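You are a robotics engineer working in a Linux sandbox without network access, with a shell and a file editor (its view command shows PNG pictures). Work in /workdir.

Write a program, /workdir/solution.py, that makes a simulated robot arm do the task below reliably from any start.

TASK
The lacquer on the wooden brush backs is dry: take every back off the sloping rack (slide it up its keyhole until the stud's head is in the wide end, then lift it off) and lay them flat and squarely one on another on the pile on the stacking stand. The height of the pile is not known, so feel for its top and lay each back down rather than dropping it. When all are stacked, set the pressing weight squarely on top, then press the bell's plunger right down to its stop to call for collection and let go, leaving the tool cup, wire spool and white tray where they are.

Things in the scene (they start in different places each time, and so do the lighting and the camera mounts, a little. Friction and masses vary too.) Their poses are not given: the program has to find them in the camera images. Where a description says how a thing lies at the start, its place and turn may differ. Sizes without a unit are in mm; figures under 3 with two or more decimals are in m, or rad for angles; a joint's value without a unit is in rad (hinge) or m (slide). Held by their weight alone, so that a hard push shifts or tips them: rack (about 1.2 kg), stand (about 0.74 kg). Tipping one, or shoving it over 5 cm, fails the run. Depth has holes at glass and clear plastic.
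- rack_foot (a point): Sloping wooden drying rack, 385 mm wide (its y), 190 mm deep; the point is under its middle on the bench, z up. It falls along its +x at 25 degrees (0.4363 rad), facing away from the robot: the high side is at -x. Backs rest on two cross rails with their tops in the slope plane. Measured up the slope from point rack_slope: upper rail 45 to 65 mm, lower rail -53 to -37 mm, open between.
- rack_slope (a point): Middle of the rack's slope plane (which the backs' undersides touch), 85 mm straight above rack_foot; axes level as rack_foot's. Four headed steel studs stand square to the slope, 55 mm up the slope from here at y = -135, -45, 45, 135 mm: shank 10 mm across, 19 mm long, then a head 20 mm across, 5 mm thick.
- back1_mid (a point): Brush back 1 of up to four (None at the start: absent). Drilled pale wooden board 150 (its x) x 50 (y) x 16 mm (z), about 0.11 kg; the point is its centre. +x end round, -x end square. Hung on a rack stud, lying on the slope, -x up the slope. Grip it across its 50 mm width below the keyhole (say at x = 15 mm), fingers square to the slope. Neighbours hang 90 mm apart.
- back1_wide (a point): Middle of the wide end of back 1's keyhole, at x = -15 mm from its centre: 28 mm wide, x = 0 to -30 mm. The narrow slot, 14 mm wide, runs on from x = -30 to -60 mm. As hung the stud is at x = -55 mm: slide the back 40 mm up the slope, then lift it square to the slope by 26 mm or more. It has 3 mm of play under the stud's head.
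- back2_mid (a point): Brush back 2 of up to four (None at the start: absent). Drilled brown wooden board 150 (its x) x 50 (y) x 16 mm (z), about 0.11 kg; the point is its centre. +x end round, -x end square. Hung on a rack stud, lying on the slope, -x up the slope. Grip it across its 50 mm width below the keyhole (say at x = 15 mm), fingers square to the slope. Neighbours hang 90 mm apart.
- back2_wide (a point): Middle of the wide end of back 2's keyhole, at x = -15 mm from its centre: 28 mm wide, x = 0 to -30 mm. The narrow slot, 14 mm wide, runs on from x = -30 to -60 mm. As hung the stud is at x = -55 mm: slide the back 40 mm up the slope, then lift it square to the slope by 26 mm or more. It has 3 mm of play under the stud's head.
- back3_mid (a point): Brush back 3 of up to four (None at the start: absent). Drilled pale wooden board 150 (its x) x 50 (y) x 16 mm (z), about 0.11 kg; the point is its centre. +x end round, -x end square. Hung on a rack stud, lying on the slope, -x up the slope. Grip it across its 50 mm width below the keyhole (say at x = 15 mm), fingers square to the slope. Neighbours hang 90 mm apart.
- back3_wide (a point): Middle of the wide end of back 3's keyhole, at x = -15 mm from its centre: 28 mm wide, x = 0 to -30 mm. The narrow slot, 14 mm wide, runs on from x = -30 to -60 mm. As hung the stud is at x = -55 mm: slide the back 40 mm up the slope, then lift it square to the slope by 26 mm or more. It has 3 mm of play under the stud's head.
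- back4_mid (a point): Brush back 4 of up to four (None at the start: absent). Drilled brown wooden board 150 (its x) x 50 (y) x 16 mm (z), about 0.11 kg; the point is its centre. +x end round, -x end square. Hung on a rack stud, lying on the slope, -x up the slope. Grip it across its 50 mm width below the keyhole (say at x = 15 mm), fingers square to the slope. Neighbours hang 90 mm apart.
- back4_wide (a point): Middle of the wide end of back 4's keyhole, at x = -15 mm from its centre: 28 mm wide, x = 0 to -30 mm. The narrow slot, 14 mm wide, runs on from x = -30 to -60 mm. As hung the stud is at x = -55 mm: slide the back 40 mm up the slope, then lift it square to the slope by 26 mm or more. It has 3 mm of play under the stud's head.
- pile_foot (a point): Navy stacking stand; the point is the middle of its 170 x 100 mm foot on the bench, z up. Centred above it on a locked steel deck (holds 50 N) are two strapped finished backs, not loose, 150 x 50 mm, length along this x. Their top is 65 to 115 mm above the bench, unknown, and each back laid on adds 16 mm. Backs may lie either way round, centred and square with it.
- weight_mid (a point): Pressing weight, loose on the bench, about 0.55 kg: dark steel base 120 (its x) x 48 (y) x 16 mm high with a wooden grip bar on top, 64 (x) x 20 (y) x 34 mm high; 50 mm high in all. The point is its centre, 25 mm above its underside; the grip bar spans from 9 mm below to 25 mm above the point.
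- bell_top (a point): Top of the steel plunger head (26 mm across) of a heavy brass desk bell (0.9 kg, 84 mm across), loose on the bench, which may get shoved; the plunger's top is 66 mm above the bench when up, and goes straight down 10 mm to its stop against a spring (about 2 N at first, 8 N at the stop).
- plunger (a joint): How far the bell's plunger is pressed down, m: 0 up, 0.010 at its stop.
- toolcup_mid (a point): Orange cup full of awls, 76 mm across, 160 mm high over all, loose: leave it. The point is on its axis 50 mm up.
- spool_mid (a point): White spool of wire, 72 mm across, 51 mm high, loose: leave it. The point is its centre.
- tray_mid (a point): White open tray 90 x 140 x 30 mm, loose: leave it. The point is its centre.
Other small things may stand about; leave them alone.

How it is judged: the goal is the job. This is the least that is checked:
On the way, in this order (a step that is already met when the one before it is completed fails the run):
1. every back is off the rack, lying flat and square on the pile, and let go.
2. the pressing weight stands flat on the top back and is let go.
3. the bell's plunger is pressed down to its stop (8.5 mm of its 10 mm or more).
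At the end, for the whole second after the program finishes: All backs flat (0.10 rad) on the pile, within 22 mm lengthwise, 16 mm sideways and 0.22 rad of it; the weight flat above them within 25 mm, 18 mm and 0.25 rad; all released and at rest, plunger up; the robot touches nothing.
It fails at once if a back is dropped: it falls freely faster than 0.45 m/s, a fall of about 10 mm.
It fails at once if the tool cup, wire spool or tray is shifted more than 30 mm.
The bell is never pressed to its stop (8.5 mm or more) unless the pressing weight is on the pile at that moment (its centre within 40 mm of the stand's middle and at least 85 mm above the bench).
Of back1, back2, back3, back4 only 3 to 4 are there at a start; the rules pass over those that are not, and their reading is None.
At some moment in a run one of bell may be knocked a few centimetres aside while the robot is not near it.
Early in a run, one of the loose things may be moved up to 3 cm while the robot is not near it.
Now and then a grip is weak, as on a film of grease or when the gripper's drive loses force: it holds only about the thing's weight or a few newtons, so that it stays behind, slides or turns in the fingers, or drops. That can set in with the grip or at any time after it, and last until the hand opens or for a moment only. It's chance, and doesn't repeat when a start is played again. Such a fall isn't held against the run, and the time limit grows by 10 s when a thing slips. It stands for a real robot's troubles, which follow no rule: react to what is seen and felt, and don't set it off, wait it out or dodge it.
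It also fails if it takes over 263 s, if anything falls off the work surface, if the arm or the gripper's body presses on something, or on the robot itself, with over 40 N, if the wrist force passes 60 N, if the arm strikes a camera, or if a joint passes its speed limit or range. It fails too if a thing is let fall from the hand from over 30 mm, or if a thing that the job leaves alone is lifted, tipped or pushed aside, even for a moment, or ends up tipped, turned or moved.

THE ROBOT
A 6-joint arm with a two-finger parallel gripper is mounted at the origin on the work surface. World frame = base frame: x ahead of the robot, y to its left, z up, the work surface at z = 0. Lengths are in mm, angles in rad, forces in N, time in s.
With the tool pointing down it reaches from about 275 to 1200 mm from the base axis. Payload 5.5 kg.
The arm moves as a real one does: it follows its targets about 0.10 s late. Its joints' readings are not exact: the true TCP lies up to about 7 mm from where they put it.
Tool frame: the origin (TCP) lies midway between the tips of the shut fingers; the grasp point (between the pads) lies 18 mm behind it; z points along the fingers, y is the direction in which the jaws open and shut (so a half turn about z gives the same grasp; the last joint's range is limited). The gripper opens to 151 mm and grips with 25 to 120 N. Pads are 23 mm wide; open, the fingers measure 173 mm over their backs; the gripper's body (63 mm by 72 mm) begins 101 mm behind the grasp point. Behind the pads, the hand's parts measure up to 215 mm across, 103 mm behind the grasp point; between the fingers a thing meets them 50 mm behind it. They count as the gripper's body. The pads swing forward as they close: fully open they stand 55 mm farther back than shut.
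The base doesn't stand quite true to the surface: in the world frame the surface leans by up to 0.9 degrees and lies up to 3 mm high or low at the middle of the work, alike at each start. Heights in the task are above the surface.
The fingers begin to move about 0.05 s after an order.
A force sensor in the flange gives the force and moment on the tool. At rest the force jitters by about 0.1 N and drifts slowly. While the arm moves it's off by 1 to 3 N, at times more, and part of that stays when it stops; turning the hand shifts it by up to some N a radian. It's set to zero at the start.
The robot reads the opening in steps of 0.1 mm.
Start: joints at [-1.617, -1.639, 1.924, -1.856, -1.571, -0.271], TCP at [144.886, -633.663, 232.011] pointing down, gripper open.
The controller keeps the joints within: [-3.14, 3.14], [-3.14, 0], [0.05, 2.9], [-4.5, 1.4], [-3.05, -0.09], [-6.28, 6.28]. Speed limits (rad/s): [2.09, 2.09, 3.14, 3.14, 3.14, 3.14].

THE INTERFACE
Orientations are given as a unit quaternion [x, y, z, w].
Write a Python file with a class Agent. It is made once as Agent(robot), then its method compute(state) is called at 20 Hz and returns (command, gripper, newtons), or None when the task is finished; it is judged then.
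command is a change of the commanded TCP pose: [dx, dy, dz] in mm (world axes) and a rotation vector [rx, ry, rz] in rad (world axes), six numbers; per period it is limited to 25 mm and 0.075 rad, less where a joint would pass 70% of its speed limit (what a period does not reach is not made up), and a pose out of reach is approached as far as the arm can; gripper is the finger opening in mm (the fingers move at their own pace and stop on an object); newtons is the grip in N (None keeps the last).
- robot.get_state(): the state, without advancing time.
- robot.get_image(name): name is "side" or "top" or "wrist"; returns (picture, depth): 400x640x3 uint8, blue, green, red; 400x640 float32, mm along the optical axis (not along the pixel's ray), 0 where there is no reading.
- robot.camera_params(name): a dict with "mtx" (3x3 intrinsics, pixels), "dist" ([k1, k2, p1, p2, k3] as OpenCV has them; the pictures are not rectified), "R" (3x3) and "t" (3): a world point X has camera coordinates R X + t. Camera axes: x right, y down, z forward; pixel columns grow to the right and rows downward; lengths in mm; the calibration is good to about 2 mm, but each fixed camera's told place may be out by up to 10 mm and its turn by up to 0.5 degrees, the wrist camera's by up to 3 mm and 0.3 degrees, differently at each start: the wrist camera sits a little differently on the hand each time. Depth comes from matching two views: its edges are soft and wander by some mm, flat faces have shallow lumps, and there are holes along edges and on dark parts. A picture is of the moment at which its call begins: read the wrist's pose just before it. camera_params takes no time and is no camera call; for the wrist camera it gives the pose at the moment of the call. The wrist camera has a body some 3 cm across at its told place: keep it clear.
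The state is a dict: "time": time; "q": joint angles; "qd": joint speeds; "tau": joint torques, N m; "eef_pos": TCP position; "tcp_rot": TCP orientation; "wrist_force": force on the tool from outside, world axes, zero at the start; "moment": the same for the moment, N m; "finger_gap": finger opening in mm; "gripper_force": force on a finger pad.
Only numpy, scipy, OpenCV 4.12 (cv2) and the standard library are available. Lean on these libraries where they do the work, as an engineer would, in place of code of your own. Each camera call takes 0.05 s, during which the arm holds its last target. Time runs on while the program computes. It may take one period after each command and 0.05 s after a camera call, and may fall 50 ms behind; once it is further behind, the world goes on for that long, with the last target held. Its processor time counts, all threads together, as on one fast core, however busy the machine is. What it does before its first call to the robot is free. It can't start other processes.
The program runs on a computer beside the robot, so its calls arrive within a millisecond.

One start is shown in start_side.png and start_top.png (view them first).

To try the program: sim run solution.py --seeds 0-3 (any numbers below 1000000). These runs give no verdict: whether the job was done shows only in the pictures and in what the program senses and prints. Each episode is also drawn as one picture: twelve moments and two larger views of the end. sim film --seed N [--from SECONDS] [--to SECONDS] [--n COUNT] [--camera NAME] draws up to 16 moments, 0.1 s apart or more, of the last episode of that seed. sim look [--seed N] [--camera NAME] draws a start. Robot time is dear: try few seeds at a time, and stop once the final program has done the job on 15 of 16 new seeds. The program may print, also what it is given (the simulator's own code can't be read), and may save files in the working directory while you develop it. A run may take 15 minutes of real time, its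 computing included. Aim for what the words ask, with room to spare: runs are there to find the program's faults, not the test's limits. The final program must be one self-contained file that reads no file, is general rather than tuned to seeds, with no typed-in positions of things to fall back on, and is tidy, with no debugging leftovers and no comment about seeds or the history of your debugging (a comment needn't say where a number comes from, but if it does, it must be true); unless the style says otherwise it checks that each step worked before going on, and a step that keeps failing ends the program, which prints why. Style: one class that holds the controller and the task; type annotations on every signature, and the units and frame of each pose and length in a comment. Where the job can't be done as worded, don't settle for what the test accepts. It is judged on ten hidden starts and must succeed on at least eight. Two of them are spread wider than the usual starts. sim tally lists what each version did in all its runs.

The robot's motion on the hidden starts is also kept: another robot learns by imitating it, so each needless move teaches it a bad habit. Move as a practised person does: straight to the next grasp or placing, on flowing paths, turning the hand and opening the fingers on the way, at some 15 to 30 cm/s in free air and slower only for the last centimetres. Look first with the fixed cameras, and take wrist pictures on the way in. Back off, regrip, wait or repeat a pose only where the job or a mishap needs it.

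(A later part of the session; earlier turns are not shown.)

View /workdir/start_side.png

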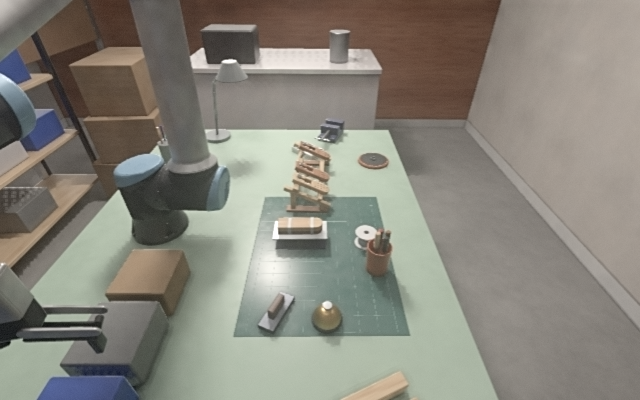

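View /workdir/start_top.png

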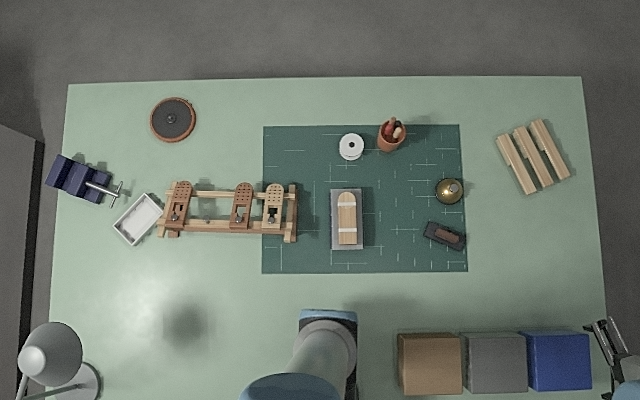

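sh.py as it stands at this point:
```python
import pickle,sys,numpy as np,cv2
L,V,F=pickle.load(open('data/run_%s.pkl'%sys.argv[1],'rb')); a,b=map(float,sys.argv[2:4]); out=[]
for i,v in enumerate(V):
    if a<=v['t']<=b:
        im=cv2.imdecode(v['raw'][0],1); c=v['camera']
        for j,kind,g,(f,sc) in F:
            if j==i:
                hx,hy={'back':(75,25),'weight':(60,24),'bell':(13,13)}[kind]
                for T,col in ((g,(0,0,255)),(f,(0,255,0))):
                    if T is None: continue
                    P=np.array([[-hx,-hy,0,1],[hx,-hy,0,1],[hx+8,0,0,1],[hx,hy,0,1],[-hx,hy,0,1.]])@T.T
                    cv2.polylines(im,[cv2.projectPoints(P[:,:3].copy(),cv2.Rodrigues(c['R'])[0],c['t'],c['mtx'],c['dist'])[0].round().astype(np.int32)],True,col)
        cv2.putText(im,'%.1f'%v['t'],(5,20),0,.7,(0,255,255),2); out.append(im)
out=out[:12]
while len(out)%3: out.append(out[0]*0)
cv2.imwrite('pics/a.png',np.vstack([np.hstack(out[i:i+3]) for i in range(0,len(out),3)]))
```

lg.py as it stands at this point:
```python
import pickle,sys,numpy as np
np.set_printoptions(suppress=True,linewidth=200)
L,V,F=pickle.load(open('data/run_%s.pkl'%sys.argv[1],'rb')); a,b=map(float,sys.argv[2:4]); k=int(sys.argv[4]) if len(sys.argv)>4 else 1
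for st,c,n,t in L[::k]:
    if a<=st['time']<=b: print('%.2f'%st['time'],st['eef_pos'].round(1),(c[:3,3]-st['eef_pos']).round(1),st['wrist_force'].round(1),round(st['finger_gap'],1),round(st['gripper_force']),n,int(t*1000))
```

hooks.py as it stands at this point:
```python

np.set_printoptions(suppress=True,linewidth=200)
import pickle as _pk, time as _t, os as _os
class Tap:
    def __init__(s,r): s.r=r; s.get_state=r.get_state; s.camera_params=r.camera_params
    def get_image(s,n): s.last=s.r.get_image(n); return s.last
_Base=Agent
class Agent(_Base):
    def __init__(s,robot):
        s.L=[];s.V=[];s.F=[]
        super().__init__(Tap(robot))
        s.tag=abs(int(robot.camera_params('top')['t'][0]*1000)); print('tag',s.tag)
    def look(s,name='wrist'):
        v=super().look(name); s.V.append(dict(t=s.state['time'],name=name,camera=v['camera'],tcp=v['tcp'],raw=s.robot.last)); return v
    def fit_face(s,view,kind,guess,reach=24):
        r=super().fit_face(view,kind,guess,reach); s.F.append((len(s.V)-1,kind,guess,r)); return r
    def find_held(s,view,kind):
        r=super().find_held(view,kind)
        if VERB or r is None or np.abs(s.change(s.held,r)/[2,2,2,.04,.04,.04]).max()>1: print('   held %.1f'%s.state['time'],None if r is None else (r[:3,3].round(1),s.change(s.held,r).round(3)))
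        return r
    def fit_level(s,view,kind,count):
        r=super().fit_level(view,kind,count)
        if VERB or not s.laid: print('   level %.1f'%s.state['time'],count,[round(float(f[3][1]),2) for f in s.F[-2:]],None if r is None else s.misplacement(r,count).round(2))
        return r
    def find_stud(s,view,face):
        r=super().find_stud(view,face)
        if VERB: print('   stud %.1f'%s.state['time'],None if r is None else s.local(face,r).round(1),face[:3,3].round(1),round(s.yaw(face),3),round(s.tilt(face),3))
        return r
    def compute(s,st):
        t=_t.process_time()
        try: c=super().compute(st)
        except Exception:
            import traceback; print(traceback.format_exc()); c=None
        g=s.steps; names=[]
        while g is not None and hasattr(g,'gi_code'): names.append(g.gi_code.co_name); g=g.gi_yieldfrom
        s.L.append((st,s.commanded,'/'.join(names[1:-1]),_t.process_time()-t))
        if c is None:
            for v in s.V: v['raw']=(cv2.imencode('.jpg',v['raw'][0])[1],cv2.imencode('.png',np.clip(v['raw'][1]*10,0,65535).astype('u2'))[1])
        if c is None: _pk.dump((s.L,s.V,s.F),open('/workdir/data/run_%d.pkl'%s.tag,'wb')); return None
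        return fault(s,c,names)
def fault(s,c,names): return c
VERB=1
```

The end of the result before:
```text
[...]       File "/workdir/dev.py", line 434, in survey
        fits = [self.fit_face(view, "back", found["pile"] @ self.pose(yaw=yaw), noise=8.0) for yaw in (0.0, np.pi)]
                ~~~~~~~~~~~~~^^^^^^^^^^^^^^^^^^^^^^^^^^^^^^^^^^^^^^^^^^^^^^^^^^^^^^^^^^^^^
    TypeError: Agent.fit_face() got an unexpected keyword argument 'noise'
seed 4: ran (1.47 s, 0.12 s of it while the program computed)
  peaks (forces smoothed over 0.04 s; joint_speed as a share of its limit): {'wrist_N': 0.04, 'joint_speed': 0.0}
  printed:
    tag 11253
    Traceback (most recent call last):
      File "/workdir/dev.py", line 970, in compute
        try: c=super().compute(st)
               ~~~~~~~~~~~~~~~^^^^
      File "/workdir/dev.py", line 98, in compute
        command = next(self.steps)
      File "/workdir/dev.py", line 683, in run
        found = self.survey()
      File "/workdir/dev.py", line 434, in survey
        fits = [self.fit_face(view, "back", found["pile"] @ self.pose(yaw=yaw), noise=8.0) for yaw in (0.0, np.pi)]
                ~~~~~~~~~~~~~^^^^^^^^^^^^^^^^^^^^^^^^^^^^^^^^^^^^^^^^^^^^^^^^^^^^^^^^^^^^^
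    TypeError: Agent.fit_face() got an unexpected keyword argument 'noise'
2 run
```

```bash
cd /workdir; wc -l solution.py; sed -i 's/guess,reach=24):/guess,reach=24,noise=2.5):/; s/kind,guess,reach);/kind,guess,reach,noise);/' hooks.py
(cat solution.py hooks.py inj.py; echo "PLAN={0:(400,49.97,200),1:(130,56,4),2:(75,56,4),3:(30,51,3),4:(110,26,4)}") > dev.py; sim run dev.py --seeds 3-4
```

```text
939 solution.py
seed 3: stopped at 17.38 s: the force at the wrist passed 60 N (17.38 s, 0.55 s of it while the program computed)
  peaks (forces smoothed over 0.04 s; joint_speed as a share of its limit): {'wrist_N': 62.51, 'joint_speed': 0.7}
  printed:
    tag 5620
      0.2 s: 4 backs hang on the rack
      INJECT 5.67 [462. 104. 122.]
      5.8 s: stacking: the grip went weak
       level 6.5 0 [0.65, 0.57] [ 4.52  6.98  2.12 -0.    0.01]
      8.5 s: back laid, off by +0.1 mm along, +0.1 mm across, -0.008 rad
      INJECT 12.78 [461.  14. 164.]
     12.9 s: stacking: the grip went weak
       held 12.9 (array([ -7.7,  -0.6, -10.4]), array([ 1.327, -0.349,  5.104, -0.002,  0.   , -0.008]))
     13.2 s: stacking: the load slipped out of the fingers
     15.8 s: stacking: the hand met something
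seed 4: ran (45.68 s, 0.68 s of it while the program computed)
  peaks (forces smoothed over 0.04 s; joint_speed as a share of its limit): {'wrist_N': 5.8, 'joint_speed': 0.7}
  printed:
    tag 11253
      0.2 s: 4 backs hang on the rack
      INJECT 5.44 [527.  -4. 112.]
      5.5 s: stacking: the grip went weak
       level 6.2 0 [0.67, 0.58] [ 6.19 12.37 11.39  0.04  0.  ]
      8.2 s: back laid, off by -0.2 mm along, -0.2 mm across, +0.001 rad
      INJECT 12.89 [509. -88. 163.]
     13.0 s: stacking: the grip went weak
       held 13.0 (array([ -8.5,  -0.4, -10.6]), array([ 0.892, -0.253,  5.8  ,  0.005, -0.001,  0.002]))
     13.3 s: stacking: the load slipped out of the fingers
       held 18.7 (array([18.1, -0.2, 40.5]), array([-28.072,  -0.247,  24.155,  -0.017,  -0.61 ,  -0.01 ]))
     24.4 s: stacking: the back does not come to rest on the pile
     31.2 s: stacking: the back does not come to rest on the pile
       held 36.2 (array([25.2, -0.5, 38.1]), array([ 7.023, -0.331, -2.685, -0.003,  0.125,  0.   ]))
       held 37.1 (array([27.8, -0.5, 35.8]), array([ 2.611,  0.017, -2.213,  0.003,  0.058, -0.   ]))
       held 38.0 (array([30.3, -0.6, 34.1]), array([ 2.534, -0.118, -1.711,  0.006,  0.052,  0.001]))
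     38.0 s: stacking: the back does not come to rest on the pile
       held 42.3 (array([34.7, -0.5, 30.6]), array([ 6.326, -0.206, -4.465, -0.003,  0.135,  0.001]))
       held 43.3 (array([37. , -0.6, 28.1]), array([ 2.308, -0.091, -2.55 ,  0.006,  0.059, -0.   ]))
       held 44.2 (array([39.1, -0.6, 26.2]), array([ 2.118, -0.038, -1.833,  0.002,  0.048, -0.   ]))
     44.2 s: stacking: the back does not come to rest on the pile
    Giving up: stacking failed 6 times running.
seed 3 drawn, picture: /workdir/pics/film_22_3.png
seed 4 drawn, picture: /workdir/pics/film_22_4.png
2 run
```

```bash
cd /workdir; sim film --seed 3 --from 13 --to 17.4 --n 16 --camera wrist; python3 sh.py 11253 13 22; python3 lg.py 11253 13 21 3
```

View /workdir/pics/part_2_3.png

View /workdir/pics/a.png

```text
picture: /workdir/pics/part_2_3.png
13.14 [ 495.3 -131.7  162.9] [ -5.8 -17.8  -1.6] [ 4.3  0.1 -0.3] 56.0 0 persist/stack/lay/follow/step/advance 0
13.29 [ 489.6 -149.5  161.3] [0. 0. 0.] [ 4.2  0.5 -0.3] 41.7 0 persist/stack/search/let_go 0
13.44 [ 488.9 -150.9  160.9] [0.7 1.5 0.4] [4.9 0.4 0.7] 48.0 0 persist/stack/search/let_go 0
13.59 [ 489.6 -149.5  161.3] [-0.   0.1 -0. ] [ 3.7 -0.5  0.2] 72.0 0 persist/stack/search 0
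13.74 [ 489.6 -149.5  161.3] [-0.2  0.2  0.1] [ 4.1 -0.8 -0.1] 74.0 0 persist/stack/pick/follow/step/advance 1652
14.39 [ 489.2 -149.1  161.5] [-3.5  4.1  0.9] [ 4.5 -1.2 -0.4] 74.0 0 persist/stack/pick/follow/step/advance 2
14.54 [ 485.2 -144.3  162.4] [-10.   11.5   0.8] [ 4.9 -2.2  0.4] 74.0 0 persist/stack/pick/follow/step/advance 0
14.69 [ 474.4 -131.9  163.4] [-16.7  19.1   0.2] [ 4.5 -1.8 -0.2] 74.0 0 persist/stack/pick/follow/step/advance 0
14.84 [ 456.7 -111.8  164.1] [-20.   23.   -0.3] [ 4.8 -1.9  0.5] 74.0 0 persist/stack/pick/follow/step/advance 0
14.99 [435.7 -87.7 164.3] [-20.2  23.2  -0.6] [ 2.2 -1.   0.4] 74.0 0 persist/stack/pick/follow/step/advance 0
15.14 [414.5 -63.4 164.1] [-19.1  22.3  -2.6] [ 2.4 -0.3 -1. ] 74.0 0 persist/stack/pick/follow/step/advance 0
15.29 [395.  -40.5 161.2] [-13.   17.4 -13.5] [ 1.  -0.4  3. ] 74.0 0 persist/stack/pick/follow/step/advance 0
15.44 [383.3 -24.1 145.7] [  3.7   1.4 -30.9] [-1.5  2.4  3. ] 74.0 0 persist/stack/pick/follow/step/advance 2
15.59 [389.  -23.7 113.4] [ 14.1 -11.2 -30.8] [-0.1  1.7 -0.1] 74.0 0 persist/stack/pick/follow/step/advance 0
15.79 [404.9 -36.   79.1] [ 13.6  -9.6 -22.1] [-0.5  0.2  2.2] 74.0 0 persist/stack/pick/follow/step/advance 0
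15.94 [419.3 -45.9  56.6] [ 11.6  -7.9 -19. ] [ 1.2 -0.6 -0.1] 74.0 0 persist/stack/pick/follow/step/advance 0
16.09 [431.1 -54.   37.1] [  7.5  -5.9 -13.8] [ 1.1 -0.9 -0.6] 74.0 0 persist/stack/pick/follow/step/advance 0
16.24 [438.7 -60.   23.1] [ 4.3 -3.4 -7.8] [ 0.6 -0.5  0.4] 74.0 0 persist/stack/pick/follow/step/advance 0
16.39 [442.8 -63.3  15.2] [ 1.2 -0.9 -1.8] [ 1.2 -0.4  0.2] 74.0 0 persist/stack/pick 0
16.54 [443.9 -64.2  13.3] [ 0.2 -0.   0.1] [1.  0.5 0.9] 67.6 0 persist/stack/pick/close_on 0
16.69 [444.2 -64.3  13.5] [-0.4  0.3  0.4] [ 0.7 -0.2  2.3] 48.8 27 persist/stack/lay/step/advance 5
16.84 [443.4 -63.7  14.3] [-3.8  3.1  7.4] [ 0.9 -0.6 -1.2] 48.8 27 persist/stack/lay/step/advance 0
16.99 [438.7 -60.1  22.5] [-9.4  7.8 18.4] [ 1.7 -0.8 -1.8] 48.8 27 persist/stack/lay/step/advance 0
17.14 [428.2 -51.7  42. ] [-14.8  12.1  28.3] [ 0.4 -3.3 -2.4] 48.8 27 persist/stack/lay/step/advance 0
17.29 [412.7 -39.2  71.4] [-17.1  13.9  32.1] [-0.4 -2.9 -0.4] 48.8 27 persist/stack/lay/step/advance 0
17.44 [394.9 -24.8 104.2] [-17.2  13.9  32.6] [ 0.6 -2.1 -4. ] 48.8 27 persist/stack/lay/step/advance 1
17.59 [377.  -10.2 137.6] [-17.3  13.4  32.8] [ 0.4 -0.2 -3.4] 48.8 27 persist/stack/lay/step/advance 0
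17.74 [359.    3.6 171.1] [-16.9   5.5  33.7] [ 2.6  1.4 -2. ] 48.8 27 persist/stack/lay/step/advance 0
17.89 [342.8   7.7 204.7] [-10.5 -21.4  25.1] [-0.3  2.5  1.6] 48.8 27 persist/stack/lay/step/advance 1
18.04 [334.7  -1.7 216.8] [ -0.8 -51.2  18.4] [ 1.1 -0.7  1. ] 48.8 27 persist/stack/lay/step/advance 0
18.19 [328.1 -10.9 216.1] [ 10.2 -82.3  19.3] [ 1.  -0.7 -0.6] 48.8 27 persist/stack/lay/step/advance 2
18.34 [326.1 -18.4 214.3] [  16.6 -115.1   21. ] [ 1.4 -0.5 -0.9] 48.8 27 persist/stack/lay/step/advance 0
18.49 [331.  -28.  212.6] [  18.3 -144.9   19. ] [ 0.7  0.4 -0.4] 48.8 27 persist/stack/lay/step/advance 0
18.64 [340.6 -44.2 208.7] [  22.9 -159.1    5.1] [1.4 1.6 0.9] 48.8 27 persist/stack/lay/step/advance 0
18.84 [355.3 -69.8 193.5] [  29.  -143.7   13.4] [ 0.5 -0.1 -1. ] 48.8 27 persist/stack/lay/follow/step/advance 1
18.99 [374.6 -77.  188.4] [  28.1 -134.5   14.4] [ 1.8 -2.3  0.2] 48.8 27 persist/stack/lay/follow/step/advance 1
19.19 [393.8 -74.7 181.9] [  19.8 -134.1   10.4] [ 1.2 -0.9  0.3] 48.8 27 persist/stack/lay/follow/step/advance 2
19.34 [403.3 -72.4 172.9] [  16.5 -134.9   12.2] [ 2.2 -0.7 -0.1] 48.8 27 persist/stack/lay/follow/step/advance 1
19.49 [409.5 -70.8 165.6] [  13.  -135.8   15.2] [ 2.3 -1.  -0.7] 48.8 27 persist/stack/lay/set_down/feel_down/advance 0
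19.64 [412.1 -70.1 161.4] [  10.5 -136.5   17.5] [ 2.1 -0.6 -0.8] 48.8 27 persist/stack/lay/set_down/feel_down/advance 1
19.79 [412.4 -70.1 159.6] [  10.2 -136.4   17.6] [ 1.5 -0.7 -0.2] 48.8 27 persist/stack/lay/set_down/feel_down/advance 0
19.94 [412.4 -70.2 157.8] [  10.2 -136.4   17.6] [ 1.9 -0.4 -0.2] 48.8 27 persist/stack/lay/set_down/feel_down/advance 1
20.09 [412.4 -70.2 156. ] [  10.2 -136.4   17.6] [ 1.8 -1.1 -0.3] 48.8 27 persist/stack/lay/set_down/feel_down/advance 0
20.24 [412.4 -70.2 154.2] [  10.2 -136.4   17.6] [ 1.8 -0.7 -0.4] 48.8 27 persist/stack/lay/set_down/feel_down/advance 1
20.39 [412.4 -70.2 152.4] [  10.2 -136.4   17.5] [ 2.2 -0.7 -0.1] 48.8 27 persist/stack/lay/set_down/feel_down/advance 0
20.54 [412.4 -70.2 150.6] [  10.2 -136.4   17.5] [ 1.8 -1.1 -0.2] 48.8 27 persist/stack/lay/set_down/feel_down/advance 0
20.69 [412.4 -70.2 148.8] [  10.2 -136.4   17.6] [ 2.1 -0.8 -0.2] 48.8 27 persist/stack/lay/set_down/feel_down/advance 0
20.84 [412.4 -70.2 147. ] [  10.2 -136.4   17.5] [ 2.1 -0.9  0. ] 48.8 27 persist/stack/lay/set_down/feel_down/advance 0
20.99 [412.4 -70.2 145.2] [  10.2 -136.4   17.5] [ 1.7 -0.7 -0.2] 48.8 27 persist/stack/lay/set_down/feel_down/advance 1
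```

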